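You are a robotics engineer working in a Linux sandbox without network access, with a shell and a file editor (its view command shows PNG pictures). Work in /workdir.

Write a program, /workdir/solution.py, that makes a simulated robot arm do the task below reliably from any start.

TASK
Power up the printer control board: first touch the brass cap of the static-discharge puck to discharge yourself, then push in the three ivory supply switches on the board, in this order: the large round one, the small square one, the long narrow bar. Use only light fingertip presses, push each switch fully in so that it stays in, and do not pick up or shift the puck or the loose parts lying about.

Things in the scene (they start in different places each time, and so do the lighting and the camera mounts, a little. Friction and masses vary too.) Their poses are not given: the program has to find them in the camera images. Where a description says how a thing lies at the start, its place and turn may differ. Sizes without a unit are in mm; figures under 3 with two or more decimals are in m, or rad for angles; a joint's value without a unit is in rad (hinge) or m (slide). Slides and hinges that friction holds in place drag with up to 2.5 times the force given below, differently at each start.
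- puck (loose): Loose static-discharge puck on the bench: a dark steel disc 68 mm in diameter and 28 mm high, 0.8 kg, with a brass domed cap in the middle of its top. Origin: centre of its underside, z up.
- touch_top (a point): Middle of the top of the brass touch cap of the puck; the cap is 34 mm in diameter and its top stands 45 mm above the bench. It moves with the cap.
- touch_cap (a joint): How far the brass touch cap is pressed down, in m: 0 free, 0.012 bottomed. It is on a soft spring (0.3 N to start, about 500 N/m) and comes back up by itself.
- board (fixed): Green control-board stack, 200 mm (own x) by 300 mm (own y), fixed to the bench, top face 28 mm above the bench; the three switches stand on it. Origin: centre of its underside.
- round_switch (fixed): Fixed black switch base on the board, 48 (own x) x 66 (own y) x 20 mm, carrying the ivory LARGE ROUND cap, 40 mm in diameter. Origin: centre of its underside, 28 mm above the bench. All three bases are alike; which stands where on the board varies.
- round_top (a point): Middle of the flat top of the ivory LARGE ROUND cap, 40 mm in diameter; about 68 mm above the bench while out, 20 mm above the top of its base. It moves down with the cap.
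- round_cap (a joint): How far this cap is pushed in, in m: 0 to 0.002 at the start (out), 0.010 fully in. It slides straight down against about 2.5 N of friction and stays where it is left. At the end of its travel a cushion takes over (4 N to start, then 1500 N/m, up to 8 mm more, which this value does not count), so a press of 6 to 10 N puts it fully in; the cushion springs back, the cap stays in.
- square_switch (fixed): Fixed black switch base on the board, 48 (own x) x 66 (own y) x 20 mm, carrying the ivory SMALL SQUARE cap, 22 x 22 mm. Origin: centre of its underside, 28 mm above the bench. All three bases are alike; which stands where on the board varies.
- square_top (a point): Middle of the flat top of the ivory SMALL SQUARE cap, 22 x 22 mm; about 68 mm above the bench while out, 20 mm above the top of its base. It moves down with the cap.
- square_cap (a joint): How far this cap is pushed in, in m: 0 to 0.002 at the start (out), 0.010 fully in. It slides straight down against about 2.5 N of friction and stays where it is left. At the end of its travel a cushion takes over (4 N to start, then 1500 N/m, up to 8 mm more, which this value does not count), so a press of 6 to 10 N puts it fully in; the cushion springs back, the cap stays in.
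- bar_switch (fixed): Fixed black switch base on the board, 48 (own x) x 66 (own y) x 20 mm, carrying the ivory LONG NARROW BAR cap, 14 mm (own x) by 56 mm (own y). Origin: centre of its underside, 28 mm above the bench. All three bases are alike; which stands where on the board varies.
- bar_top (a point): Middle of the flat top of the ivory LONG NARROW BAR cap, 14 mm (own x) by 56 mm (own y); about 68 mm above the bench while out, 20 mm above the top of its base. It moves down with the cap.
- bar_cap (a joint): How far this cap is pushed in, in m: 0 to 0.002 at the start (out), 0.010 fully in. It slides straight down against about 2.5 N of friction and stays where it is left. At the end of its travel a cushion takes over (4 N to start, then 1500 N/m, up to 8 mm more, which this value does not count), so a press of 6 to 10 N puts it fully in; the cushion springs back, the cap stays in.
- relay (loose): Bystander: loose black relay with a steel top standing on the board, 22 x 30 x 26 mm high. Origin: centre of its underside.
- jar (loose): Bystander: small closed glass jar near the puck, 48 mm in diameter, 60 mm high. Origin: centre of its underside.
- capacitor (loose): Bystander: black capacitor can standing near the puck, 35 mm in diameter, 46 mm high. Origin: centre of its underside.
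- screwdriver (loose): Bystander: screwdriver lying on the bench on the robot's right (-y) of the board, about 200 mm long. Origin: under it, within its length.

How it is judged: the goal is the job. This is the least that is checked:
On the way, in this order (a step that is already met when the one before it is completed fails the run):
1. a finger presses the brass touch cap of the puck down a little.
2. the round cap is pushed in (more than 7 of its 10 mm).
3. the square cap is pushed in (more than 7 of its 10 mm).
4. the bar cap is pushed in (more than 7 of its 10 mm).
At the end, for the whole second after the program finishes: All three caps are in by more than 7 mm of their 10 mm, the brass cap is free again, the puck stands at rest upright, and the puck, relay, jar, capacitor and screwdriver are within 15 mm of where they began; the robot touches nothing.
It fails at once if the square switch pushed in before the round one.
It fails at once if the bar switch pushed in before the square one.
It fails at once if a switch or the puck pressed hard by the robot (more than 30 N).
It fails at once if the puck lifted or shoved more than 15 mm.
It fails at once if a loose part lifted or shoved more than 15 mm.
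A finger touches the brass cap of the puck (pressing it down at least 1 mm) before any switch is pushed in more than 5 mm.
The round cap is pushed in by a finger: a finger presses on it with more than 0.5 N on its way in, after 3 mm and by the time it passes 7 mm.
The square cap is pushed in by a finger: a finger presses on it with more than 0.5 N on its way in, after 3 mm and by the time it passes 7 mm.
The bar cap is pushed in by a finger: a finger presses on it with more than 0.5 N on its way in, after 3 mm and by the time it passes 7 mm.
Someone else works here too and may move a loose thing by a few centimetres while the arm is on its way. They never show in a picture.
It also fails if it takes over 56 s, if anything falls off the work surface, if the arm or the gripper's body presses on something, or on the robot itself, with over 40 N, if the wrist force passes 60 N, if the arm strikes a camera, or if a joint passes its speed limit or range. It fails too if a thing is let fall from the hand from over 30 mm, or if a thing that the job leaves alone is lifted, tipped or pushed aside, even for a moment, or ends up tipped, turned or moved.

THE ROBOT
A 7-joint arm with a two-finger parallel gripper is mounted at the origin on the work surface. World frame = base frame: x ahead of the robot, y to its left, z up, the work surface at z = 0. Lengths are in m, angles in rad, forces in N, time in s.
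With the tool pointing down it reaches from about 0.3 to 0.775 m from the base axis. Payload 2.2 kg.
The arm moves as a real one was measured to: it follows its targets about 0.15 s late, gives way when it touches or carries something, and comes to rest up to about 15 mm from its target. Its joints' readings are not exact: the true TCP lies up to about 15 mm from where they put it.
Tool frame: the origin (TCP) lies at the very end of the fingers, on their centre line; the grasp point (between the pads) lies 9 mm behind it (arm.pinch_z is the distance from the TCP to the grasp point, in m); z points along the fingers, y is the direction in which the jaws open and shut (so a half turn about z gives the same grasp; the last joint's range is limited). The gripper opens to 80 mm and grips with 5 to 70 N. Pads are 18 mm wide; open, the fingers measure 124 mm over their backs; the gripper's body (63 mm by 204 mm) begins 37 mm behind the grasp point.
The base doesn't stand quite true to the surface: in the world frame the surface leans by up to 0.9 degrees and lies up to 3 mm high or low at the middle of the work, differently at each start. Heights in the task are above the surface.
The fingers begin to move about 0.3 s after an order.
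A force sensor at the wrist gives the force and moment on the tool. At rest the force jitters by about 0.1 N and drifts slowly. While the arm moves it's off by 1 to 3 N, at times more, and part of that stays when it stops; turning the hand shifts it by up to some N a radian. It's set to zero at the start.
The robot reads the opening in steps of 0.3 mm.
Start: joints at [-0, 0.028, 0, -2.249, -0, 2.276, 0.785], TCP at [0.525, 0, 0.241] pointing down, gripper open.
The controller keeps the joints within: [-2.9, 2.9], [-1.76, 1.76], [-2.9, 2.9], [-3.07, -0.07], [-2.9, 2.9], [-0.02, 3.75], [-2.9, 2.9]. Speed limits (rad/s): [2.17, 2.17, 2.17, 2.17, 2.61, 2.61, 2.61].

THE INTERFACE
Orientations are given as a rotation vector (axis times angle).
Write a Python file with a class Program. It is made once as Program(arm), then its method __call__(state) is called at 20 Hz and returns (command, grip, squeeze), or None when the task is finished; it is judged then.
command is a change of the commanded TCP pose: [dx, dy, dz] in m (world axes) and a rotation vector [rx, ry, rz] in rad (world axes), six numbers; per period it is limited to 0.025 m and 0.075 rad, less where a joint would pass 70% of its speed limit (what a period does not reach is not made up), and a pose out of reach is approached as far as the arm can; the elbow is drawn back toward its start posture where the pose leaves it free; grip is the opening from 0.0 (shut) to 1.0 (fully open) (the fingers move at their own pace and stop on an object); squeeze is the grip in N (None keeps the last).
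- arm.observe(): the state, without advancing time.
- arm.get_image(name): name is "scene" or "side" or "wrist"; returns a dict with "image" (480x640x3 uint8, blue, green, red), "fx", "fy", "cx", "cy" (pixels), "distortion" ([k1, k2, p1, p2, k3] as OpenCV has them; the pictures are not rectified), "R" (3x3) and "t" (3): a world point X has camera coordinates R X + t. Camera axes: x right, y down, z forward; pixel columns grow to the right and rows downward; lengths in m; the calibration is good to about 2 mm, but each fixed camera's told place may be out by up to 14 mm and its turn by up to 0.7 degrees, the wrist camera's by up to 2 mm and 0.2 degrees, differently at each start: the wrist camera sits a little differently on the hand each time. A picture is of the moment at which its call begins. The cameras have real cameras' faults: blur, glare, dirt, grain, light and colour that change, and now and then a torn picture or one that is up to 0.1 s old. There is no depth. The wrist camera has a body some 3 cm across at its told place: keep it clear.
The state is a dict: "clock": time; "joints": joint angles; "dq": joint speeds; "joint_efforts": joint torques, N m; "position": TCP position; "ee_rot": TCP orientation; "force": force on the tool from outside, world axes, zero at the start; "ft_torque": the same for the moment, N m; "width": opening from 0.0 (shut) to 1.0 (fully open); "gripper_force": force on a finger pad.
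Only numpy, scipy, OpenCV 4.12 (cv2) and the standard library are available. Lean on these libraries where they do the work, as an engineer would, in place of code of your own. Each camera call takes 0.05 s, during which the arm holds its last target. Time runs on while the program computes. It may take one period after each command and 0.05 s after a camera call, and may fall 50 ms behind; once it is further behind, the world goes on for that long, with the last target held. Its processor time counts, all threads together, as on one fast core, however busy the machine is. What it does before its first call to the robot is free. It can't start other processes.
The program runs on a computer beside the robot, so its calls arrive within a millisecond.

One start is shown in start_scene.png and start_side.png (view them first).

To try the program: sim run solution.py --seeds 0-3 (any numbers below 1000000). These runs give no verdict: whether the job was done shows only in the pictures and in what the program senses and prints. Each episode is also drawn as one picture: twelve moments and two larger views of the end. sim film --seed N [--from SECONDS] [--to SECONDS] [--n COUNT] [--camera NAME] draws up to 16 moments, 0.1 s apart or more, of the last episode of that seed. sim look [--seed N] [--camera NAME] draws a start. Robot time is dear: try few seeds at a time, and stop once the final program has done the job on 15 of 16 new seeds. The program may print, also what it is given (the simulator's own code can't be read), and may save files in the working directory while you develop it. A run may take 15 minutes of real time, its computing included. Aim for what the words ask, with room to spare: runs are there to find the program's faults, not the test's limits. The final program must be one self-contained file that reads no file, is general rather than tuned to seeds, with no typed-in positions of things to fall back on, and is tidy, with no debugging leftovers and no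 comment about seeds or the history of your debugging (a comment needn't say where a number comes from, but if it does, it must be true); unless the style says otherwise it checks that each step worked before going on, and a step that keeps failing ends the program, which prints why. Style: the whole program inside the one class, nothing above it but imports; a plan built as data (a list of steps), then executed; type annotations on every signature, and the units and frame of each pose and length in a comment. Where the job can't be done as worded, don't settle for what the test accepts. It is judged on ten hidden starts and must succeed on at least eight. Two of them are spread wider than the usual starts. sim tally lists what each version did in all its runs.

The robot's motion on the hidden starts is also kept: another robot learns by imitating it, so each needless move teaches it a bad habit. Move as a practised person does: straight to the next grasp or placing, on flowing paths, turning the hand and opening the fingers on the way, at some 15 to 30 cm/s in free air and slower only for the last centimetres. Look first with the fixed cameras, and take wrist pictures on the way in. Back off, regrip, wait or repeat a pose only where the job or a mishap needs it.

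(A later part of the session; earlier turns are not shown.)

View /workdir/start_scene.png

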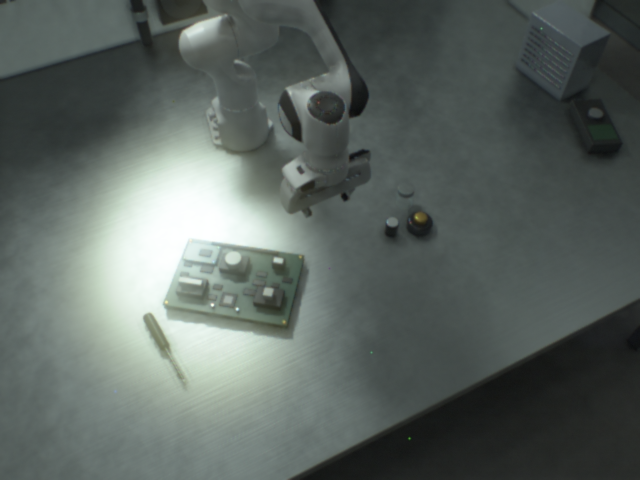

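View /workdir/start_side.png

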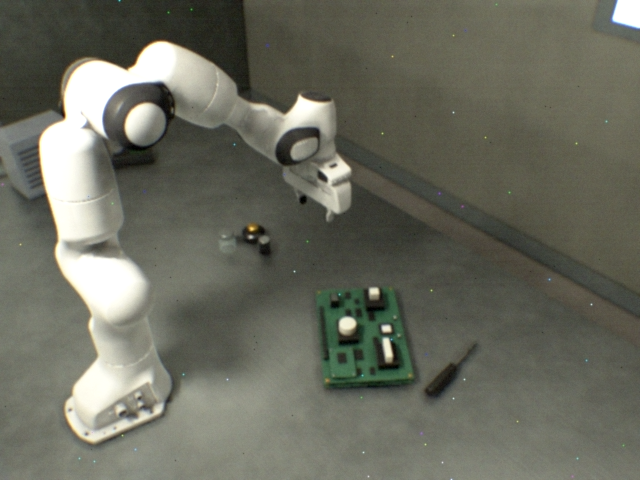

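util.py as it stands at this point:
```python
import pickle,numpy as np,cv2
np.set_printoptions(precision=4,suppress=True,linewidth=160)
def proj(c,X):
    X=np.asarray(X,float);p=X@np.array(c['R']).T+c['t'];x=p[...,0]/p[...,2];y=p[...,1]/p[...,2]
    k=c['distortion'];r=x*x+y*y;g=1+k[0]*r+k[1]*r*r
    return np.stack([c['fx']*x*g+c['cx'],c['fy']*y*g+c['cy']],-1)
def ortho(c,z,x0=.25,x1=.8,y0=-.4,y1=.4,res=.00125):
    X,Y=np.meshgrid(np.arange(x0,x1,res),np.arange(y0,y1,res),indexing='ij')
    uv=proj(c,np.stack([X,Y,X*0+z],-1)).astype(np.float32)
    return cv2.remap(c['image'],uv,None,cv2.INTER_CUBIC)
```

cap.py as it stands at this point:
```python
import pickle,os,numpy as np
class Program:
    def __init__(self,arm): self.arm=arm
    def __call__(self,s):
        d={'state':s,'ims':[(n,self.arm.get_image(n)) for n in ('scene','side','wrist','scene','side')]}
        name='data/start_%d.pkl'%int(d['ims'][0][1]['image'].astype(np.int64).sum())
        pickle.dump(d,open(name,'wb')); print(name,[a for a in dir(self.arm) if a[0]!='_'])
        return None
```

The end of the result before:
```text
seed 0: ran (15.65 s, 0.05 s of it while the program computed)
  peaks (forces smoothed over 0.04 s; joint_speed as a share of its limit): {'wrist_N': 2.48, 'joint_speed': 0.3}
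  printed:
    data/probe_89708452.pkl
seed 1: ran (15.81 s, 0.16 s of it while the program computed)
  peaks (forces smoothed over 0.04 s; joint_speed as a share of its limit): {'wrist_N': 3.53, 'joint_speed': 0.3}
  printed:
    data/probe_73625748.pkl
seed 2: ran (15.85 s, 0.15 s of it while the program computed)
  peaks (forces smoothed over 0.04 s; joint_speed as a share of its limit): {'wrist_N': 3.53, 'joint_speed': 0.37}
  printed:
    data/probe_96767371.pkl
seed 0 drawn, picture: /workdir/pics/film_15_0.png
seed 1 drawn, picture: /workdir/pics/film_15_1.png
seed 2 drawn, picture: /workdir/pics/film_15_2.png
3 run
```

```bash
cd /workdir; python3 -c "import matplotlib; print(matplotlib.__version__)"; python3 - <<'E'
from util import *
from scipy.spatial.transform import Rotation as Ro
log,ims,T,yaw=pickle.load(open('data/probe_73625748.pkl','rb'))
for s,c in log[:150]:
    r=(Ro.from_rotvec(s['ee_rot'])*Ro.from_rotvec([np.pi,0,0])).as_rotvec()
    print('%.2f'%s['clock'],np.round(c*1000,1),np.round((s['position']-c)*1000,1),np.round(s['force'],1),np.round(np.degrees(r),1),'%.2f'%s['width'])
tiles=[]
for n in (89708452,73625748,96767371):
    log,ims,T,yaw=pickle.load(open(f'data/probe_{n}.pkl','rb'))
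    for tag,xy,z in T:
        L=[i for i in ims if i[0]==tag]
        for t,s,c in (L[4],L[6],L[9],L[-1]):
            im=c['image'].copy(); cv2.circle(im,tuple(proj(c,s['position']).astype(int)),4,(0,0,255),-1)
            tiles.append(cv2.resize(im,(320,240),interpolation=cv2.INTER_AREA))
cv2.imwrite('m0.png',np.vstack([np.hstack(tiles[i:i+6]) for i in range(0,48,6)]))
E
```

View /workdir/m0.png

```text
0.26 [525.2   1.3 239.5] [-0.3 -1.3  0.4] [-0.1  0.1 -0.1] [ 0.   0.1 -0. ] 1.00
0.31 [526.    4.9 238.4] [-1.  -4.9  1.5] [ 0.   0.1 -0.1] [ 0.   0.1 -0. ] 1.00
0.36 [527.2  10.7 236.6] [ -2.2 -10.7   3.3] [0.1 0.  0. ] [0.  0.1 0. ] 1.00
0.46 [530.8  28.1 231.2] [ -5.9 -27.4   8.6] [-0.1 -1.   0.3] [0.  0.2 0.1] 1.00
0.51 [533.2  39.3 227.7] [ -8.4 -36.4  11.5] [-0.1 -0.1  0.7] [0.  0.2 0.3] 1.00
0.56 [535.8  51.9 223.9] [-11.2 -45.5  14.5] [ 0.7 -1.4  1. ] [0.  0.3 0.7] 1.00
0.61 [538.7  65.7 219.6] [-14.4 -53.1  17. ] [-0.3 -2.2  0.2] [0.  0.5 0.9] 0.97
0.71 [545.1  85.7 210.2] [-19.3 -49.4  20.5] [-0.1 -1.1 -0.9] [0.1 0.5 1.2] 0.87
0.76 [548.5 105.7 205.2] [-21.2 -54.3  21.7] [ 0.1  1.8 -1.2] [0.2 0.5 1.4] 0.80
0.81 [552.  125.7 200.1] [-23.1 -60.8  22.9] [-0.3  0.8  0.3] [0.2 0.5 1.5] 0.74
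0.86 [555.5 145.5 194.9] [-24.3 -68.6  24. ] [-1.  -0.9 -0.4] [0.3 0.5 1.5] 0.68
0.96 [562.5 165.5 184.7] [-24.9 -58.8  24.9] [ 1.  -2.1 -0.6] [0.6 0.4 1.4] 0.56
1.01 [565.9 185.5 179.7] [-25.1 -60.2  24.8] [-0.1  0.6  0.6] [0.7 0.4 1.4] 0.50
1.06 [569.1 205.5 174.9] [-25.8 -63.1  24.5] [-1.3  1.2  0.5] [0.7 0.5 1.4] 0.43
1.11 [572.2 225.3 170.3] [-26.  -68.4  24. ] [-1.1  0.2 -0.4] [0.7 0.5 1.5] 0.37
1.21 [577.7 245.3 162.2] [-24.4 -57.9  21.9] [ 0.3 -1.1 -1.2] [0.8 0.5 1.4] 0.25
1.26 [580.1 262.9 158.7] [-23.2 -57.9  20.4] [ 0.4  1.8 -0.4] [0.8 0.4 1.3] 0.18
1.31 [582.1 272.5 155.7] [-22.4 -51.4  18.7] [-0.5  1.8  1. ] [0.8 0.4 1.4] 0.12
1.36 [583.7 280.3 153.3] [-21.1 -45.3  16.5] [0.5 0.  0.3] [0.8 0.3 1.4] 0.06
1.46 [585.7 289.7 150.4] [-16.5 -27.8  11.1] [ 0.8  1.9 -0.9] [1.  0.  1.3] 0.01
1.51 [586. 291. 150.] [-13.8 -17.4   7.5] [0.1 2.2 0. ] [ 1.1 -0.1  1.3] 0.00
1.56 [586. 291. 150.] [-11.3  -8.8   3.9] [-0.3  1.9 -0.4] [ 1.1 -0.2  1.3] 0.00
1.61 [586. 291. 150.] [-8.9 -2.9  0.9] [-0.5  2.3 -1.2] [ 1.2 -0.2  1.3] 0.00
1.71 [586. 291. 150.] [-4.5  3.  -2.6] [-0.   0.9 -0.7] [ 1.4 -0.4  1.2] 0.00
1.76 [586.  291.  149.5] [-2.7  3.1 -2.7] [-0.1  0.5 -0.5] [ 1.4 -0.4  1.1] 0.00
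1.81 [586.  291.  148.2] [-1.3  2.3 -1.4] [ 0.1  0.5 -0.1] [ 1.4 -0.5  1. ] 0.00
1.86 [586.  291.  146.1] [-0.4  1.4  1.1] [0.1 0.  0.7] [ 1.4 -0.6  1. ] 0.00
1.96 [586.  291.  139.8] [0.3 0.6 7.5] [ 0.1 -0.2  0.1] [ 1.3 -0.6  0.9] 0.00
2.01 [586. 291. 136.] [ 0.2  0.5 11.1] [ 0.1 -0.1  0.1] [ 1.3 -0.6  0.9] 0.00
2.06 [586.  291.  131.7] [-0.   0.6 14.7] [0.  0.2 0.6] [ 1.2 -0.5  0.9] 0.00
2.11 [586.  291.  127.1] [-0.5  0.6 17.6] [-0.2  0.4  0.6] [ 1.1 -0.4  0.9] 0.00
2.21 [586.  291.  117.5] [-2.4 -0.3 20.2] [0.7 0.9 0.2] [0.8 0.1 1. ] 0.00
2.26 [586.  291.  112.6] [-3.7 -1.  20.3] [ 0.7  0.6 -0.2] [0.6 0.5 1. ] 0.00
2.31 [586.  291.  107.9] [-4.9 -1.8 20.5] [0.6 0.2 0.5] [0.4 0.8 0.9] 0.00
2.36 [586.  291.  103.3] [-5.7 -2.3 20.5] [-0.1  0.1  0.6] [0.2 1.1 0.9] 0.00
2.46 [586.  291.   95.2] [-6.3 -2.8 18.4] [ 0. -0.  0.] [0.1 1.2 0.9] 0.00
2.51 [586.  291.   91.8] [-6.4 -2.9 16.5] [-0.1  0.6 -0.2] [0.1 1.3 0.9] 0.00
2.56 [586.  291.   88.9] [-6.5 -2.9 14.7] [ 0.2  0.6 -0.8] [0.1 1.3 0.9] 0.00
2.61 [586.  291.   86.8] [-6.5 -2.9 12.6] [-0.   0.3  0.6] [0.1 1.3 0.9] 0.00
2.71 [586. 291.  85.] [-6.6 -3.   6.6] [ 0.1 -0.5 -0.1] [0.1 1.3 0.9] 0.00
2.76 [586. 291.  85.] [-6.5 -3.   3.4] [-0.3 -0.2  0.1] [0.1 1.2 0.9] 0.00
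2.81 [586. 291.  85.] [-6.3 -2.9  1.1] [-0.1  0.1 -0.2] [0.1 1.2 0.9] 0.00
2.86 [586. 291.  85.] [-5.9 -2.7 -0.2] [ 0.2  0.2 -0.6] [0.1 1.2 0.9] 0.00
2.96 [586. 291.  85.] [-5.2 -2.5 -0.8] [-0.3 -0.  -0.2] [0.  1.1 0.9] 0.00
3.01 [586. 291.  85.] [-4.8 -2.4 -0.5] [-0.1  0.1 -0.1] [-0.   1.   0.9] 0.00
3.06 [586. 291.  85.] [-4.5 -2.3 -0.2] [ 0.1 -0.   0. ] [-0.   1.   0.9] 0.00
3.11 [586. 291.  85.] [-4.3 -2.2 -0. ] [ 0.1  0.1 -0. ] [-0.   0.9  1. ] 0.00
3.21 [586. 291.  85.] [-4.1 -2.3  0. ] [ 0.2  0.1 -0.3] [-0.1  0.9  1. ] 0.00
3.26 [586. 291.  85.] [-4.1 -2.4 -0. ] [ 0.2  0.2 -0. ] [-0.1  0.9  1. ] 0.00
3.31 [586. 291.  85.] [-4.1 -2.5 -0.1] [ 0.   0.2 -0.1] [-0.2  0.9  1. ] 0.00
3.36 [586. 291.  85.] [-4.1 -2.5 -0.1] [-0.2  0.2 -0. ] [-0.2  0.9  1. ] 0.00
3.41 [586.  291.   86.9] [-4.1 -2.6 -2. ] [0.1 0.1 0.1] [-0.2  0.9  1. ] 0.00
3.46 [586. 291.  92.] [-4.  -2.6 -7.2] [-0.   0.1  0.1] [-0.3  0.8  1. ] 0.00
3.51 [586.  291.   99.2] [ -4.   -2.7 -14.4] [-0.2  0.1 -0.2] [-0.3  0.8  1. ] 0.00
3.56 [586.  291.  107.5] [ -3.7  -2.6 -22.4] [-0.3 -0.1 -0.6] [-0.3  0.8  1. ] 0.00
3.61 [586.  291.  115.8] [ -2.7  -2.2 -29.7] [-0.3 -0.  -1.4] [-0.3  0.6  1. ] 0.00
3.66 [586. 291. 123.] [ -0.9  -1.2 -34.6] [-0.4 -0.  -1.9] [-0.2  0.4  1. ] 0.00
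3.71 [586.  291.  128.1] [  1.7  -0.  -35.4] [-0.1  0.  -1.6] [ 0.  -0.1  1. ] 0.00
3.76 [586. 291. 130.] [  4.4   1.3 -30.9] [ 0.9  0.4 -1.4] [ 0.2 -0.6  1. ] 0.00
3.81 [586. 291. 130.] [  6.3   2.1 -23.1] [ 0.6 -0.  -0.4] [ 0.4 -1.   1. ] 0.00
3.86 [586.3 289.1 130.1] [  6.8   4.3 -15. ] [-0.1  0.2 -0.2] [ 0.4 -1.2  1. ] 0.00
3.91 [587.3 283.7 130.3] [ 5.9  9.7 -7.8] [-0.7  0.2  0.7] [ 0.4 -1.2  0.9] 0.00
3.96 [588.9 275.  130.7] [ 4.2 18.3 -2.6] [-0.4  0.4  0.6] [ 0.4 -1.2  0.9] 0.00
4.06 [593.6 255.  131.9] [-0.5 35.7 -0.4] [-0.1  2.   1.1] [ 0.2 -1.1  0.7] 0.00
4.11 [596.6 235.  132.7] [-2.9 51.2 -2.6] [0.3 1.  0.1] [-0.1 -1.   0.3] 0.00
4.16 [600.  215.  133.6] [-5.4 65.1 -5.3] [-0.4  1.8  0.2] [-0.4 -0.9 -0. ] 0.00
4.21 [603.8 195.  134.5] [-7.2 76.4 -8. ] [-0.6  3.2 -0.3] [-0.7 -0.8 -0.2] 0.00
4.31 [612.  175.  136.6] [ -7.   63.7 -11.6] [ 0.9  2.5 -1. ] [-1.4 -0.5 -0.5] 0.00
4.36 [616.3 155.  137.7] [ -6.2  61.4 -12.1] [ 2.2 -1.5  1.4] [-1.6 -0.3 -0.6] 0.00
4.41 [620.8 135.  138.8] [ -6.2  60.9 -11.9] [-0.  -1.7  0.8] [-1.5 -0.2 -0.9] 0.00
4.46 [625.3 115.  140. ] [ -6.8  63.8 -11. ] [-0.  -0.2  0. ] [-1.4 -0.2 -1. ] 0.00
4.56 [634.3  95.  142.3] [-7.9 51.  -8.7] [0.7 0.9 1.2] [-1.3 -0.3 -0.9] 0.00
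4.61 [638.7  75.  143.4] [-8.5 53.3 -8. ] [ 1.6 -1.5  1. ] [-1.3 -0.4 -0.9] 0.00
4.66 [642.9  55.  144.5] [-9.6 57.6 -7.8] [ 0.9 -2.  -0.2] [-1.2 -0.5 -1. ] 0.00
4.71 [646.9  35.  145.5] [-11.1  63.9  -8. ] [ 0.7 -0.7 -0.3] [-1.2 -0.5 -1. ] 0.00
4.81 [654.   15.  147.3] [-12.4  52.9  -7.8] [-0.4  1.9  0.1] [-1.3 -0.7 -0.9] 0.00
4.86 [657.   -5.  148.1] [-12.2  54.3  -7. ] [ 0.7 -0.2  0.1] [-1.3 -0.9 -0.9] 0.00
4.91 [659.6 -25.  148.7] [-12.   57.3  -6. ] [ 0.  -1.7 -0.5] [-1.3 -1.1 -1. ] 0.00
4.96 [661.7 -45.  149.3] [-11.6  62.7  -4.5] [-1.2 -0.7 -0.3] [-1.2 -1.2 -1. ] 0.00
5.06 [664.3 -65.  149.9] [-9.1 51.5 -0.8] [-1.2  1.7  0.2] [-1.3 -1.4 -0.9] 0.00
5.11 [664.6 -85.  150. ] [-7.3 53.5  0.7] [ 0.6 -0.9  0.5] [-1.4 -1.4 -0.9] 0.00
5.16 [ 664.6 -105.   150. ] [-5.9 57.3  1.5] [-0.1 -2.5  0.7] [-1.4 -1.4 -1. ] 0.00
5.21 [ 664.6 -125.   150. ] [-4.8 63.2  1.6] [ 0.2  0.7 -0.2] [-1.3 -1.4 -1. ] 0.00
5.31 [ 664.6 -142.   150. ] [-3.3 49.4  1.2] [-0.3  1.6 -0.1] [-1.5 -1.3 -0.9] 0.00
5.36 [ 664.6 -142.   149.6] [-3.2 31.4  1.3] [ 0.3 -2.1  0.1] [-1.6 -1.2 -0.9] 0.00
5.41 [ 664.6 -142.   148.5] [-3.5 15.   2. ] [-0.6 -2.2 -1.2] [-1.5 -1.2 -1. ] 0.00
5.46 [ 664.6 -142.   146.8] [-3.8  1.8  3.3] [ 0.  -2.1 -0. ] [-1.5 -1.2 -1. ] 0.00
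5.56 [ 664.6 -142.   141.9] [ -3.7 -11.8   7. ] [ 0.4 -2.9  0.5] [-1.3 -1.1 -1. ] 0.00
5.61 [ 664.6 -142.   138.8] [ -3.1 -11.5   9.1] [-0.2 -1.4 -0.1] [-1.2 -1.  -0.9] 0.00
5.66 [ 664.6 -142.   135.3] [-2.3 -8.1 11.1] [ 0.6 -0.3  0.1] [-1.1 -1.  -0.7] 0.00
5.71 [ 664.6 -142.   131.7] [-1.9 -4.2 13. ] [-0.3  0.5 -0.5] [-0.9 -0.9 -0.4] 0.00
5.81 [ 664.6 -142.   124. ] [-2.5  0.2 15.1] [-0.   0.7  0.1] [-0.7 -0.4 -0.1] 0.00
5.86 [ 664.6 -142.   120.1] [-3.5  0.5 15.5] [ 0.  -0.2 -0.1] [-0.7 -0.1 -0. ] 0.00
5.91 [ 664.6 -142.   116.3] [-4.4  0.5 16. ] [-0.4  0.5 -0.2] [-0.6  0.1 -0.1] 0.00
5.96 [ 664.6 -142.   112.7] [-5.3  0.5 16.2] [-0.4 -0.1 -0.1] [-0.6  0.4 -0.1] 0.00
6.06 [ 664.6 -142.   106.1] [-6.9  0.7 14.8] [ 0.3 -0.3  0.6] [-0.5  0.9 -0.1] 0.00
6.11 [ 664.6 -142.   103.4] [-7.1  0.7 13.4] [-0.2  0.7 -0.4] [-0.5  1.  -0.1] 0.00
6.16 [ 664.6 -142.   101.2] [-7.1  0.6 12.1] [ 0.4  0.3 -0.4] [-0.6  1.1 -0. ] 0.00
6.21 [ 664.6 -142.    99.5] [-6.9  0.5 10.6] [-0.1  0.3  0.4] [-0.6  1.1 -0. ] 0.00
6.31 [ 664.6 -142.    98. ] [-6.8  0.2  5.6] [ 0.1  0.1 -0.5] [-0.6  1.1 -0. ] 0.00
6.36 [ 664.6 -142.    98. ] [-6.7  0.1  2.9] [-0.2  0.3 -0.7] [-0.6  1.1 -0. ] 0.00
6.41 [ 664.6 -142.    98. ] [-6.5 -0.   1. ] [ 0.1  0.3 -0.2] [-0.7  1.1 -0. ] 0.00
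6.46 [ 664.6 -142.    98. ] [-6.3 -0.2 -0.1] [-0.   0.1 -0.5] [-0.7  1.1 -0. ] 0.00
6.56 [ 664.6 -142.    98. ] [-5.7 -0.2 -0.5] [ 0.2  0.2 -0.2] [-0.6  1.  -0. ] 0.00
6.61 [ 664.6 -142.    98. ] [-5.4 -0.2 -0.2] [ 0.1  0.1 -0.2] [-0.6  1.  -0. ] 0.00
6.66 [ 664.6 -142.    98. ] [-5.  -0.2  0.1] [ 0.1 -0.   0. ] [-0.6  0.9 -0. ] 0.00
6.71 [ 664.6 -142.    98. ] [-4.9 -0.2  0.2] [-0.1 -0.1  0.3] [-0.6  0.9 -0. ] 0.00
6.81 [ 664.6 -142.    98. ] [-4.8 -0.2  0.3] [ 0.1  0.2 -0.2] [-0.5  0.9 -0.1] 0.00
6.86 [ 664.6 -142.    98. ] [-4.8 -0.1  0.2] [0.1 0.3 0. ] [-0.5  0.9 -0.1] 0.00
6.91 [ 664.6 -142.    98. ] [-4.8 -0.1  0.2] [ 0.   0.1 -0. ] [-0.5  0.9 -0.1] 0.00
6.96 [ 664.6 -142.    99.4] [-4.8 -0.  -1.1] [-0.   0.3  0.1] [-0.5  0.9 -0.1] 0.00
7.01 [ 664.6 -142.   103. ] [-4.8  0.  -4.8] [0.1 0.  0.1] [-0.4  0.9 -0.1] 0.00
7.06 [ 664.6 -142.   108.1] [-4.7  0.1 -9.9] [ 0.1  0.1 -0.1] [-0.4  0.9 -0.1] 0.00
7.11 [ 664.6 -142.   114. ] [ -4.6   0.1 -15.6] [-0.2  0.4 -0.2] [-0.4  0.9 -0.1] 0.00
7.16 [ 664.6 -142.   119.9] [ -3.8  -0.  -20.8] [-0.6  0.7 -0.6] [-0.4  0.8 -0.1] 0.00
7.21 [ 664.6 -142.   125. ] [ -2.3  -0.3 -24.3] [-0.6  0.1 -1.2] [-0.4  0.5 -0.1] 0.00
7.26 [ 664.6 -142.   128.6] [ -0.1  -0.7 -25.1] [-0.1 -0.3 -1.1] [-0.5  0.2 -0.1] 0.00
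7.31 [ 664.6 -142.   130. ] [  2.3  -1.2 -22.3] [-0.3 -0.5 -0.6] [-0.5 -0.2 -0.1] 0.00
7.36 [ 664.6 -142.   130. ] [  4.5  -1.6 -17.1] [-0.7 -0.1  0.2] [-0.6 -0.7 -0.1] 0.00
7.41 [ 664.4 -141.2  130.1] [  6.   -2.6 -11.7] [-0.1 -0.6  0.4] [-0.6 -1.  -0.1] 0.00
7.46 [ 663.9 -138.7  130.3] [ 7.  -5.  -7.1] [ 0.4 -0.1  1.4] [-0.6 -1.1 -0.1] 0.00
7.51 [ 663.  -134.9  130.7] [ 8.  -8.8 -3.9] [-0.  -0.5  1.3] [-0.6 -1.2 -0.1] 0.00
7.61 [ 660.3 -123.3  131.9] [ 10.5 -19.1  -2.7] [-0.1 -0.6  0.4] [-0.5 -1.1 -0.1] 0.00
7.66 [ 658.6 -115.9  132.7] [ 12.1 -24.6  -4. ] [-0.4 -0.7  0.4] [-0.4 -1.   0.1] 0.00
7.71 [ 656.7 -107.6  133.6] [ 13.7 -30.2  -5.8] [ 0.  -1.   0.2] [-0.2 -1.   0.2] 0.00
7.76 [654.6 -98.4 134.5] [ 15.3 -35.2  -7.8] [ 0.2 -2.4  0.9] [ 0.  -0.8  0.5] 0.00
7.86 [649.9 -78.4 136.6] [ 18.3 -40.2 -11.1] [-0.4 -0.7 -0.8] [ 0.6 -0.5  0.9] 0.00
7.91 [647.5 -67.6 137.7] [ 19.5 -41.4 -11.8] [-0.2  0.2  0.2] [ 0.8 -0.4  1. ] 0.00
7.96 [644.9 -56.6 138.8] [ 20.7 -43.3 -11.9] [0.9 0.2 0.3] [ 0.9 -0.2  1.1] 0.00
8.01 [642.4 -45.5 140. ] [ 21.4 -44.6 -11.7] [-0.3 -0.9  0.6] [ 1.  -0.1  1.1] 0.00
8.11 [637.3 -25.5 142.3] [ 21.  -40.1 -10.9] [0.1 0.1 0.3] [1.2 0.3 1.2] 0.00
8.16 [634.8 -12.7 143.4] [ 20.3 -40.2 -10.2] [ 0.8  1.1 -0.3] [1.2 0.5 1.2] 0.00
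8.21 [632.4  -2.4 144.5] [ 19.5 -39.9  -9.6] [ 0.2  1.5 -0.8] [1.1 0.7 1.3] 0.00
8.26 [630.2   7.4 145.5] [ 18.5 -39.8  -9.1] [-0.1 -1.1  0. ] [1.1 0.9 1.2] 0.00
8.36 [626.1  24.9 147.3] [ 15.7 -34.4  -8.2] [-0.6 -0.  -0.2] [1.1 1.2 1.2] 0.00
8.41 [624.4  32.3 148.1] [ 14.3 -30.3  -7.7] [0.7 1.1 0.6] [1.1 1.3 1.2] 0.00
8.46 [622.9  38.6 148.7] [ 13.2 -27.3  -7.1] [ 0.2  0.8 -0.3] [1.  1.3 1.3] 0.00
8.51 [621.7  43.8 149.3] [ 11.9 -24.2  -6.7] [ 0.3 -0.3 -0.2] [1.  1.3 1.2] 0.00
8.61 [620.3  50.1 149.9] [  8.7 -14.   -5.6] [-0.1  1.3 -0.6] [0.9 1.4 1.2] 0.00
8.66 [620.1  50.9 150. ] [ 7.  -8.  -4.9] [-0.8  1.6 -0.3] [0.9 1.4 1.2] 0.00
8.71 [620.1  50.9 150. ] [ 5.5 -3.2 -4.2] [-0.1  1.  -0.2] [0.8 1.3 1.2] 0.00
8.76 [620.1  50.9 150. ] [ 4.3 -0.2 -3.7] [ 0.3  0.7 -0. ] [0.7 1.3 1.1] 0.00
8.86 [620.1  50.9 150. ] [ 3.   2.3 -3.1] [-0.2  0.4  0.2] [0.7 1.3 1.1] 0.00
8.91 [620.1  50.9 149.6] [ 2.7  2.2 -2.7] [-0.3 -0.2 -0.1] [0.7 1.3 1. ] 0.00
8.96 [620.1  50.9 148.5] [ 2.7  2.1 -1.7] [-0.1 -0.   0. ] [0.7 1.3 1. ] 0.00
9.01 [620.1  50.9 146.8] [ 2.6  2.1 -0.1] [-0.1  0.1 -0.1] [0.7 1.3 1. ] 0.00
9.11 [620.1  50.9 141.9] [2.4 2.1 4.5] [ 0.2 -0.1  0.2] [0.7 1.3 1. ] 0.00
9.16 [620.1  50.9 138.8] [2.1 2.1 7.1] [ 0.1 -0.   0.3] [0.7 1.3 1. ] 0.00
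9.21 [620.1  50.9 135.3] [1.6 2.  9.9] [0.3 0.  0.6] [0.7 1.3 1. ] 0.00
9.26 [620.1  50.9 131.7] [ 1.   2.  12.5] [0.5 0.3 0.5] [0.7 1.3 1. ] 0.00
Traceback (most recent call last):
  File "<string>", line 1, in <module>
    import matplotlib; print(matplotlib.__version__)
    ^^^^^^^^^^^^^^^^^
ModuleNotFoundError: No module named 'matplotlib'
```

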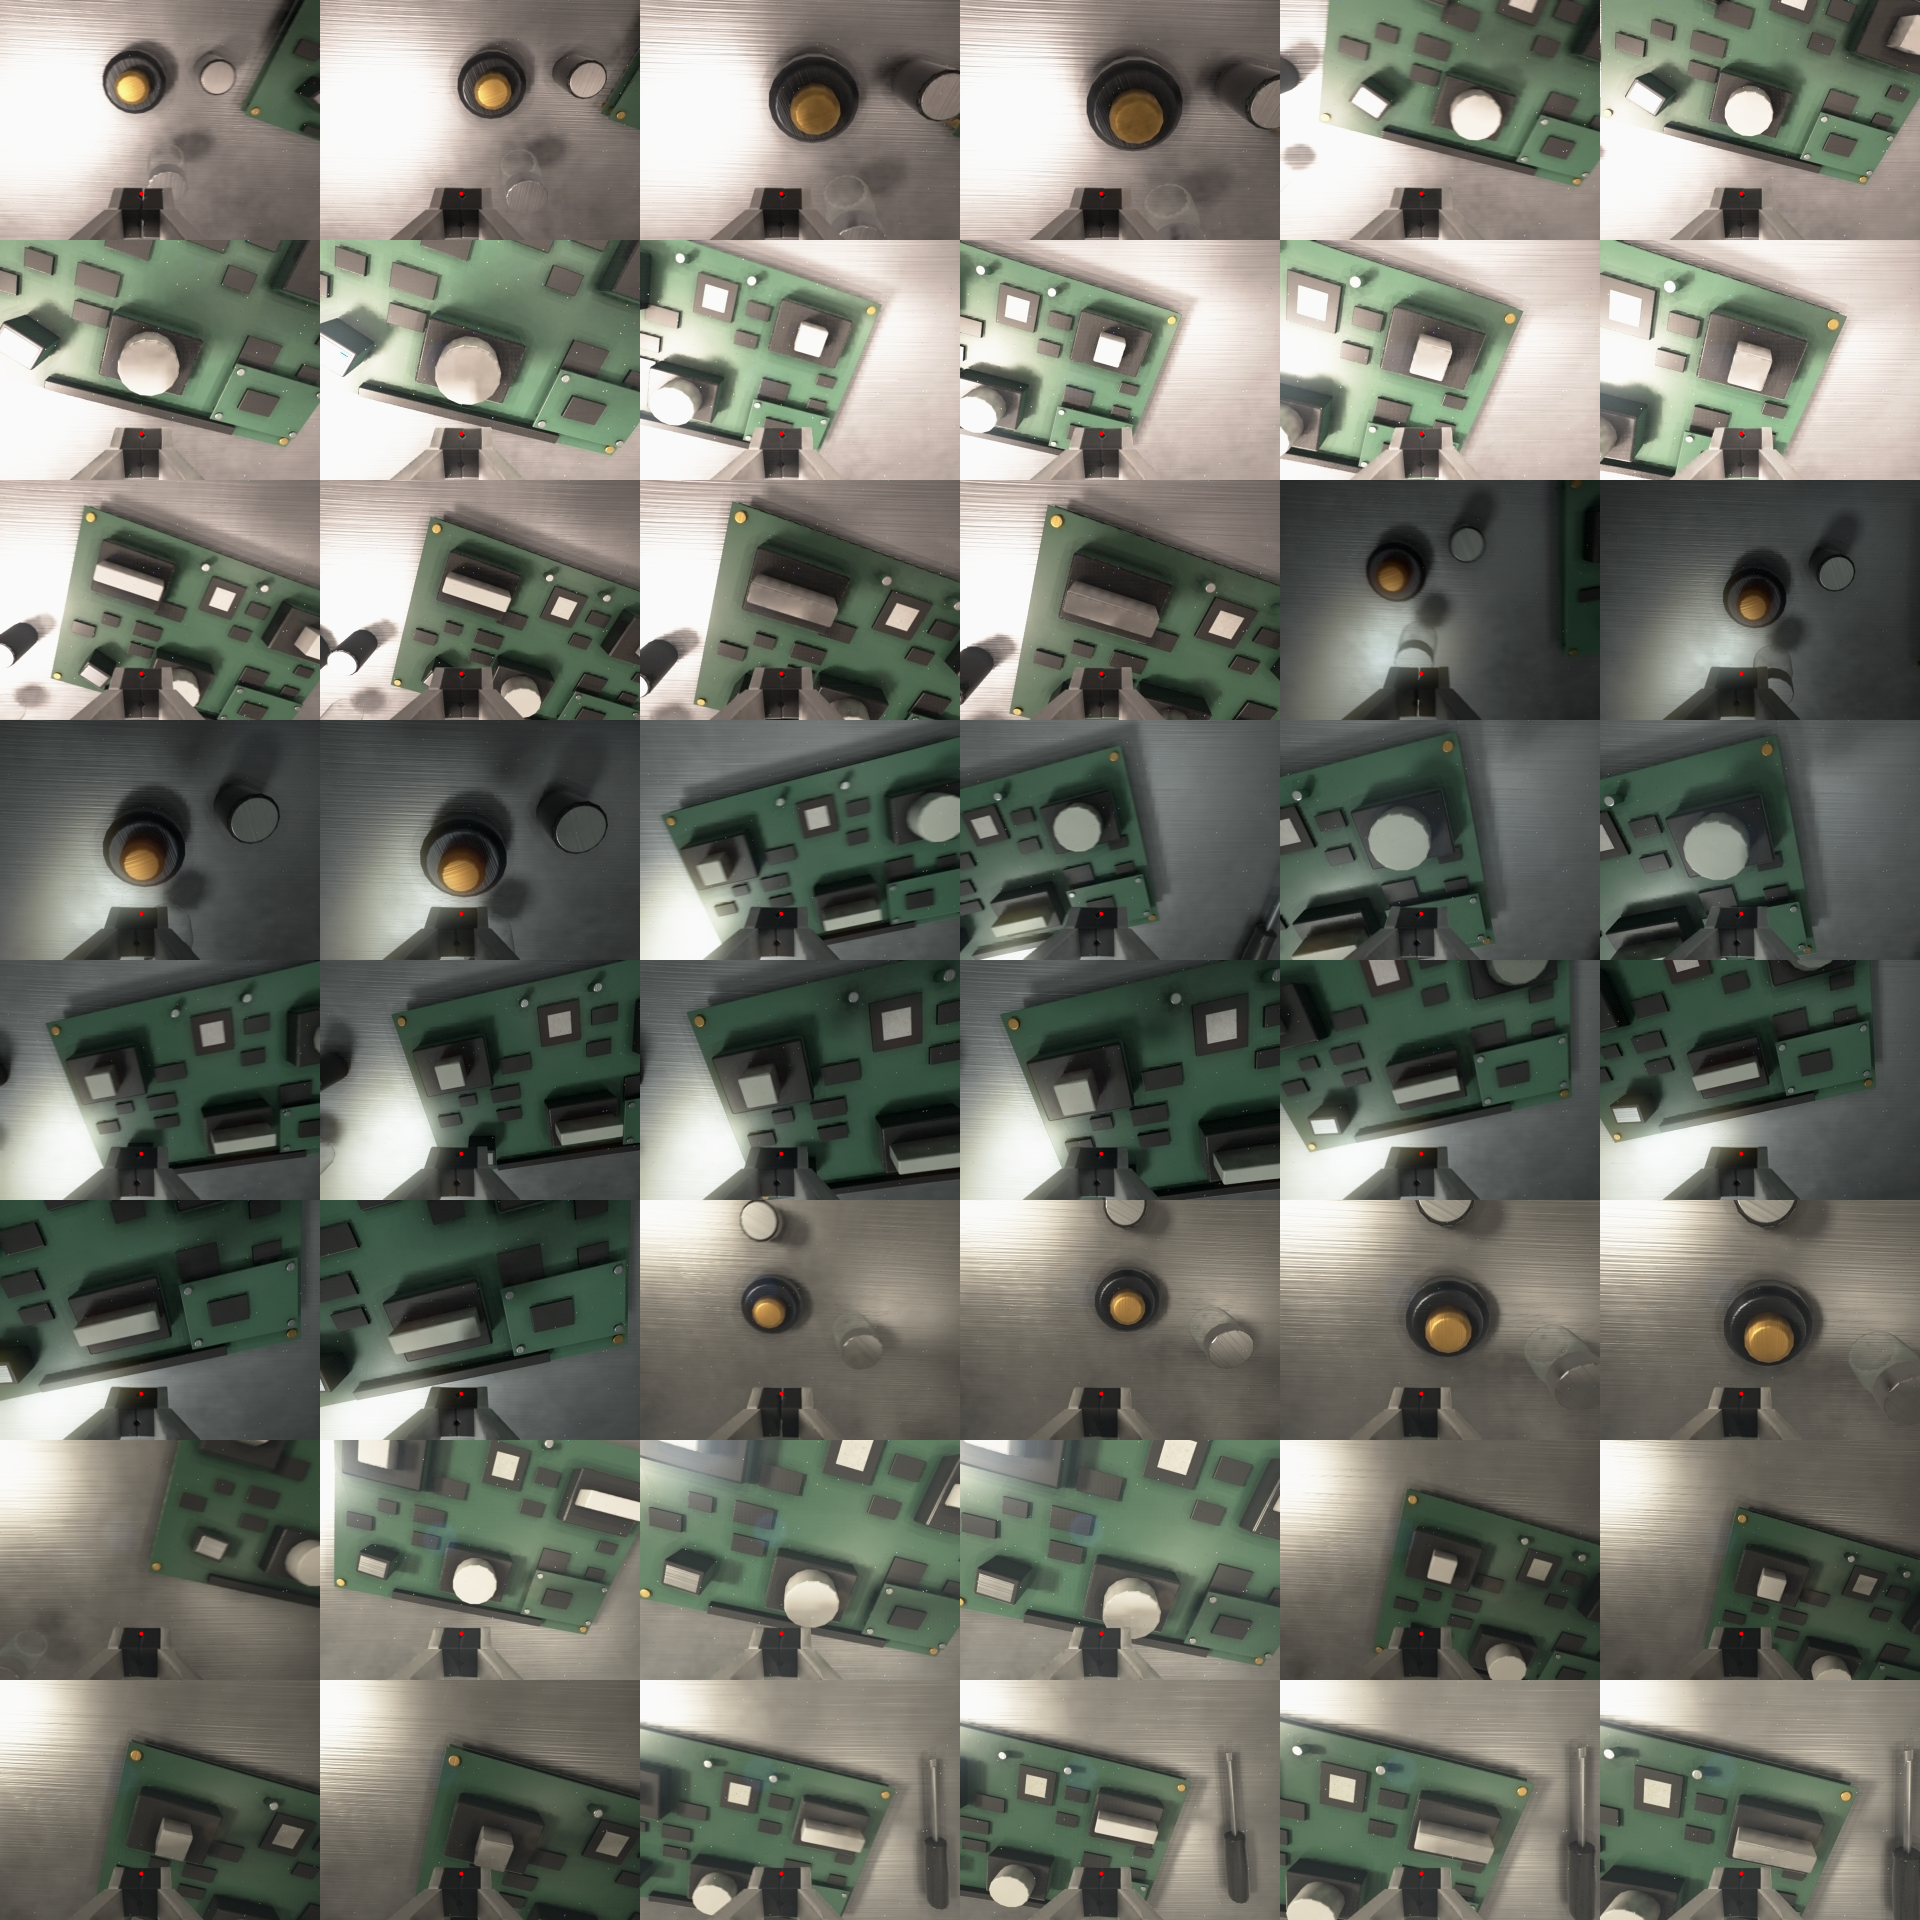

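```bash
cd /workdir; python3 - <<'E'
from util import *
tiles=[]
for n in (89708452,73625748,96767371):
    log,ims,T,yaw=pickle.load(open(f'data/probe_{n}.pkl','rb'))
    for tag,xy,z in T:
        t,s,c=[i for i in ims if i[0]==tag][-1]
        im=c['image'][100:400,160:460]; tiles.append(cv2.resize(cv2.convertScaleAbs(im,alpha=100/im.mean()),(480,480),interpolation=cv2.INTER_CUBIC))
cv2.imwrite('m0.png',np.vstack([np.hstack(tiles[i:i+4]) for i in range(0,12,4)]))
E
```

View /workdir/m0.png

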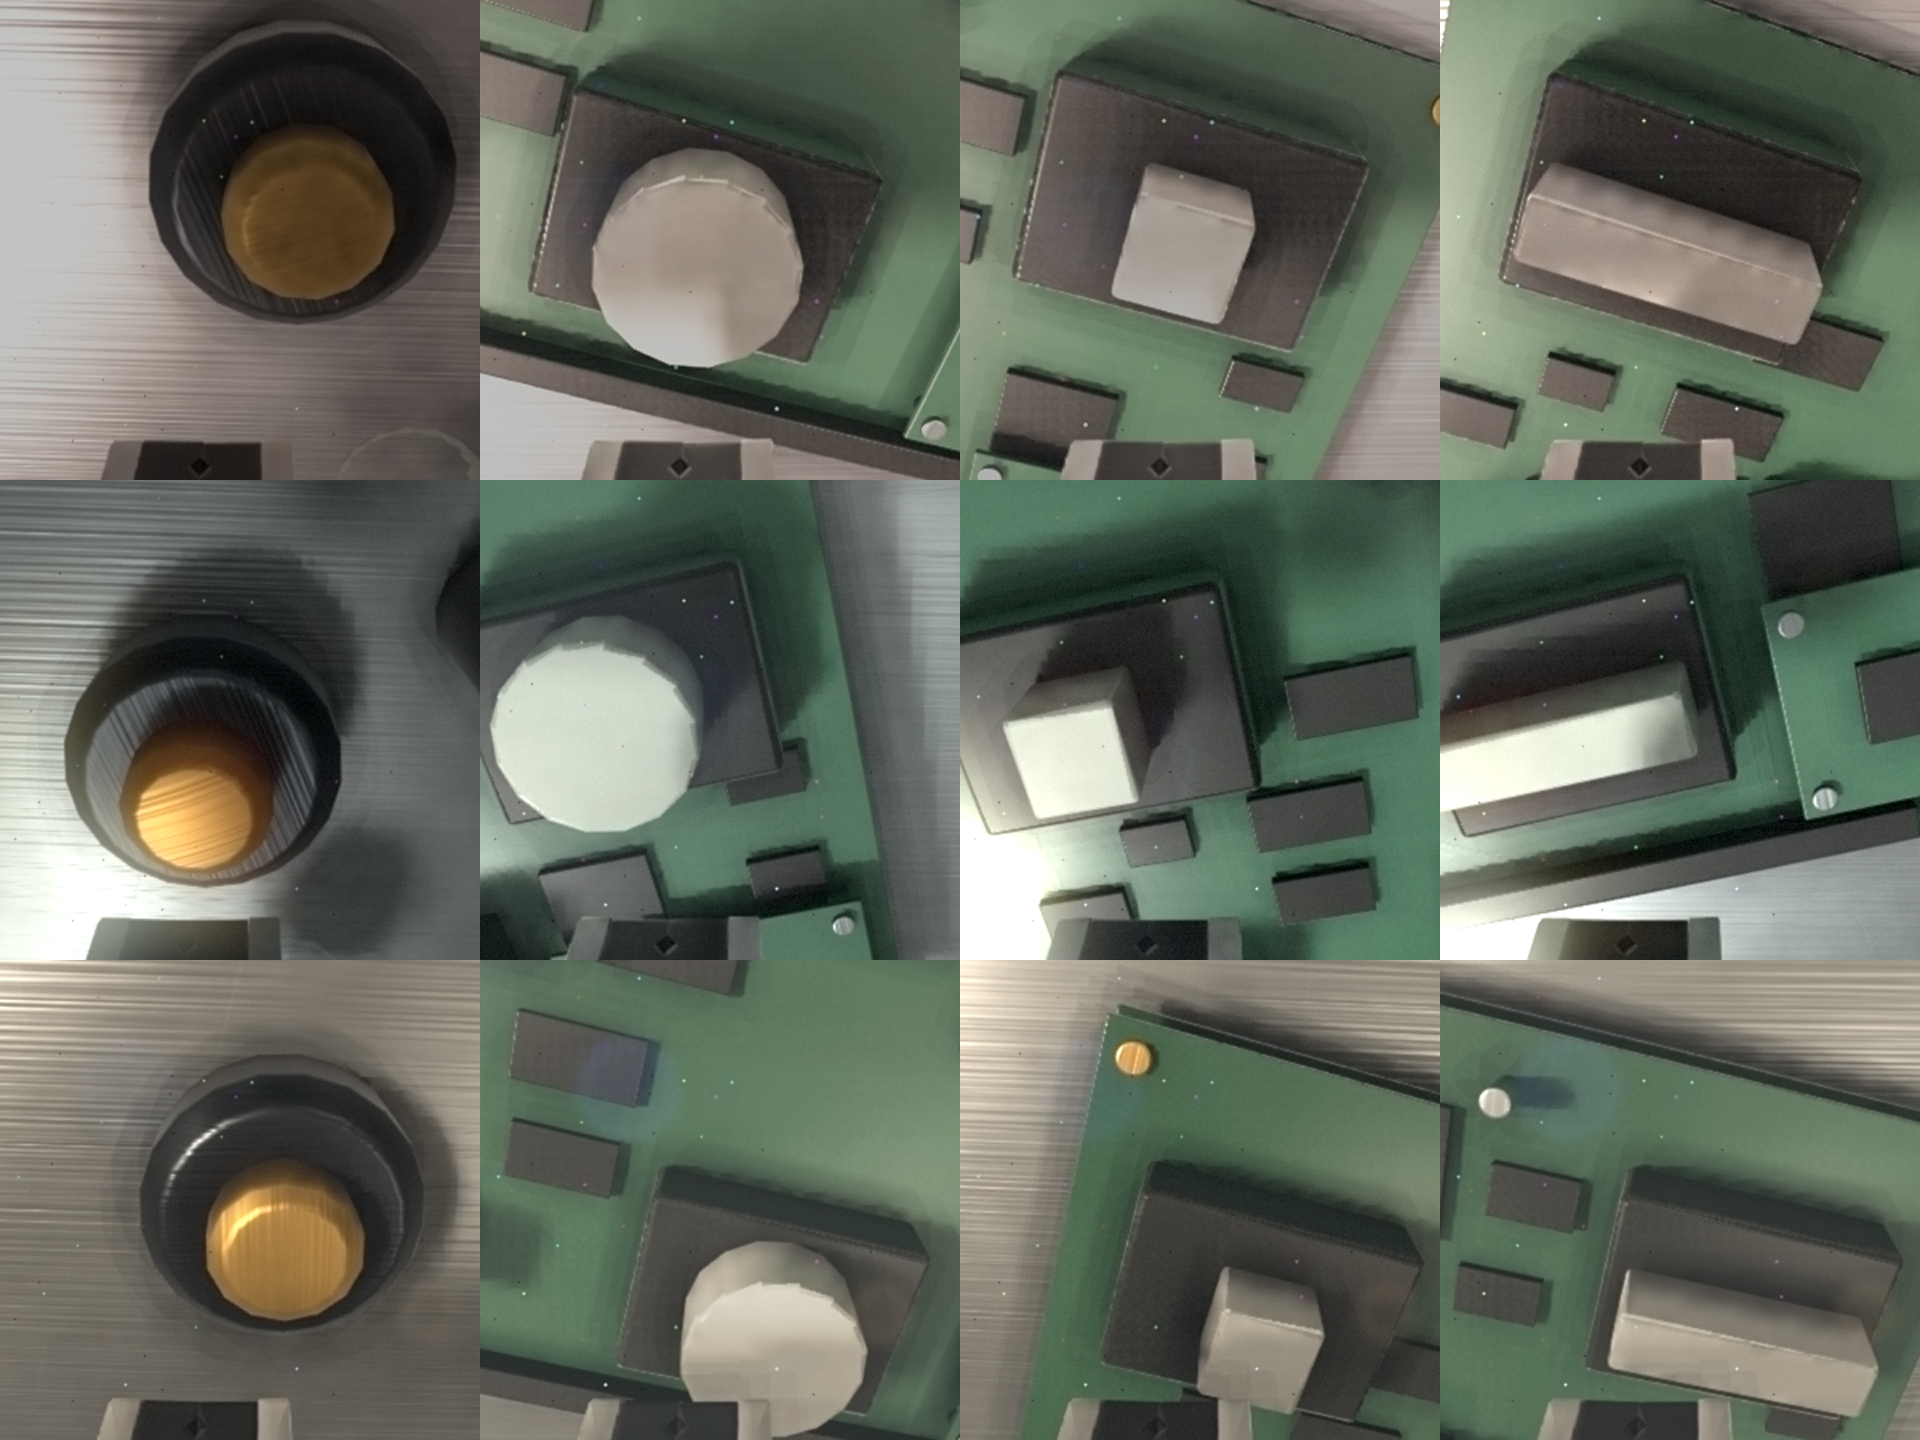

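```bash
cd /workdir; cat > solution.py <<'E'
import itertools
from typing import Any, Generator, Optional

import cv2
import numpy as np
from scipy.spatial import ConvexHull


class Program:
    """Touch the discharge puck, then push in the round, square and bar switches.

    The fixed cameras give every cap's rough place. The shut fingers, always pointing down, arc
    from cap to cap; wrist pictures on the way in give the exact place, and the wrist force ends
    each press. Lengths are in m, angles in rad, forces in N and times in s. Positions are in the
    world (base) frame unless a comment says otherwise. A "view" is what arm.get_image returns.
    """

    # The plan. force: at which the press ends; travel: the least fingertip travel after first
    # contact (m) which shows that the press worked.
    PLAN = [
        {"do": "survey"},
        {"do": "press", "cap": "brass", "force": 2.5, "travel": 0.002},
        {"do": "press", "cap": "round", "force": 9.0, "travel": 0.009},
        {"do": "press", "cap": "square", "force": 9.0, "travel": 0.009},
        {"do": "press", "cap": "bar", "force": 9.0, "travel": 0.009},
        {"do": "withdraw"},
    ]

    # Shapes, in m. size: (diameter,) or (own x, own y); top: height above the bench;
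    # rise: height of the cap above what carries it.
    CAPS = {
        "brass": {"size": (0.034,), "top": 0.045, "rise": 0.017},
        "round": {"size": (0.040,), "top": 0.067, "rise": 0.019},
        "square": {"size": (0.022, 0.022), "top": 0.067, "rise": 0.019},
        "bar": {"size": (0.014, 0.056), "top": 0.067, "rise": 0.019},
    }
    SWITCHES = ("round", "square", "bar")
    BRASS_CHAMFER = 0.004
    BASE_SIZE, BASE_HEIGHT = (0.048, 0.066), 0.020
    BOARD_SIZE, BOARD_TOP = (0.200, 0.300), 0.028
    BENCH_MIDDLE, BENCH_HALF = (0.55, 0.0), (0.40, 0.60)  # area searched: world x, y, m

    PERIOD = 0.05  # s, of a command and of a camera call
    LAG = 0.17  # s, by which the arm follows its target
    SQUEEZE = 20.0  # N, holds the fingers shut
    CRUISE, CLIMB, CREEP = 0.27, 0.16, 0.025  # m/s: across, up or down, on to a cap
    ACCEL, BRAKE = 1.0, 0.55  # m/s^2
    # Fingertip heights above a cap's top, m: travelling, lowest until the wrist camera has
    # confirmed the cap, last useful picture, start of the creep.
    HOVER, WAIT, BLIND, GATE = 0.060, 0.038, 0.022, 0.008
    OVERVIEW = 0.27  # m, fingertip height (world z) from which the wrist camera sees the board
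    TRIES = 3
    TIME_LIMIT = 52.0  # s

    class Failure(Exception):
        """A step did not work; the message says why."""

    def __init__(self, arm: Any) -> None:
        self.arm = arm
        self.state: dict = {}
        self.places: dict[str, np.ndarray] = {}  # middle of each cap's top: world, m
        self.board = np.zeros(2)  # middle of the board: world x, y, m
        self.yaw = 0.0  # turn of the board about world z, rad
        self.ref = np.zeros(3)  # where the fingertip should be: world, m
        self.velocity = np.zeros(3)  # of ref: world, m/s
        self.trim = np.zeros(3)  # added to ref to cancel the arm's tracking error: world, m
        self.target = np.zeros(3)  # TCP target sent so far: world, m
        self.history: list[np.ndarray] = []  # rows of (time, ref)
        self.steps = self.execute()

    def __call__(self, state: dict) -> Optional[tuple]:
        self.state = state
        return next(self.steps, None)

    # ---------------------------------------------------------------- geometry and pictures

    @staticmethod
    def turn(yaw: float) -> np.ndarray:
        """2x2 rotation by yaw (rad)."""
        return np.array([[np.cos(yaw), -np.sin(yaw)], [np.sin(yaw), np.cos(yaw)]])

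    @staticmethod
    def outline(size: tuple) -> np.ndarray:
        """Corners (own x, y, m) of a disc (diameter,) or a rectangle (x, y)."""
        if len(size) == 1:
            angle = np.linspace(0, 2 * np.pi, 16, endpoint=False)
            return size[0] / 2 * np.c_[np.cos(angle), np.sin(angle)]
        return np.array([[1, 1], [-1, 1], [-1, -1], [1, -1]]) * np.array(size) / 2

    @staticmethod
    def project(view: dict, points: np.ndarray) -> np.ndarray:
        """Pixels (column, row) of world points (m); quicker than cv2.projectPoints on grids."""
        seen = points @ np.transpose(view["R"]) + view["t"]
        x, y = seen[..., 0] / seen[..., 2], seen[..., 1] / seen[..., 2]
        k1, k2, p1, p2, k3 = view["distortion"]
        r2 = x * x + y * y
        radial = 1 + r2 * (k1 + r2 * (k2 + r2 * k3))
        u = x * radial + 2 * p1 * x * y + p2 * (r2 + 2 * x * x)
        v = y * radial + 2 * p2 * x * y + p1 * (r2 + 2 * y * y)
        return np.stack([u * view["fx"] + view["cx"], v * view["fy"] + view["cy"]], -1)

    @staticmethod
    def sample(view: dict, pixels: np.ndarray) -> np.ndarray:
        """The picture's colours at a 2-D array of pixels (column, row)."""
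        return cv2.remap(view["image"], pixels.astype(np.float32), None, cv2.INTER_LINEAR,
                         borderMode=cv2.BORDER_REPLICATE).astype(np.float32)

    def plan_view(self, view: dict, middle: np.ndarray, yaw: float, half: tuple,
                  cell: float) -> tuple[np.ndarray, np.ndarray]:
        """The picture laid on the level plane through middle (world, m), and each cell's world
        point. Rows and columns run along x and y turned by yaw; half and cell are in m."""
        rows, cols = (round(h / cell) for h in half)
        flat = np.mgrid[-rows:rows + 1, -cols:cols + 1].transpose(1, 2, 0) * cell
        grid = np.dstack([flat @ self.turn(yaw).T, np.zeros(flat.shape[:2])]) + middle
        return self.sample(view, self.project(view, grid)), grid

    @staticmethod
    def greenness(image: np.ndarray) -> np.ndarray:
        log = np.log(image + 8)
        return log[..., 1] - (log[..., 0] + log[..., 2]) / 2

    @staticmethod
    def yellowness(image: np.ndarray) -> np.ndarray:
        return np.log((image[..., 2] + 15) / (image[..., 0] + 15))

    @staticmethod
    def peak(score: np.ndarray) -> tuple[float, tuple[int, int]]:
        """The highest score and its (row, column)."""
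        _, value, _, (col, row) = cv2.minMaxLoc(score)
        return value, (row, col)

    # ---------------------------------------------------------------- finding things roughly

    def find_board(self, view: dict) -> tuple[np.ndarray, float]:
        """Middle (world x, y, m) and yaw (rad) of the green rectangle of the board's size."""
        middle, half, yaws = np.r_[self.BENCH_MIDDLE, self.BOARD_TOP], self.BENCH_HALF, [0.0]
        image, _ = self.plan_view(view, middle, 0.0, half, 0.01)
        bench, board = np.percentile(self.greenness(image), [50, 97])
        yaws = np.radians(np.arange(-90, 90, 6))
        for cell, half, step in ((0.01, (0.55, 0.55), 6), (0.0025, (0.14, 0.19), 1.5)):
            rows, cols = (round(side / cell) + 1 for side in self.BOARD_SIZE)
            rim = 2 * round(0.01 / cell) + 2
            fits = []
            for yaw in yaws:
                image, grid = self.plan_view(view, middle, yaw, half, cell)
                green = np.clip((self.greenness(image) - bench) / max(board - bench, 1e-3), 0, 1)
                inside, with_rim = (cv2.boxFilter(green.astype(np.float32), -1, (cols + extra, rows + extra),
                                                  normalize=False, borderType=cv2.BORDER_CONSTANT)
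                                    for extra in (0, rim))
                value, at = self.peak(2.2 * inside - 1.2 * with_rim - inside.mean() * 0)
                fits.append((value, grid[at], yaw))
            _, middle, yaw = max(fits, key=lambda fit: fit[0])
            yaws = yaw + np.radians(np.arange(-4.5, 4.6, 1.5))
        return middle[:2], float(yaw)
E
echo
```

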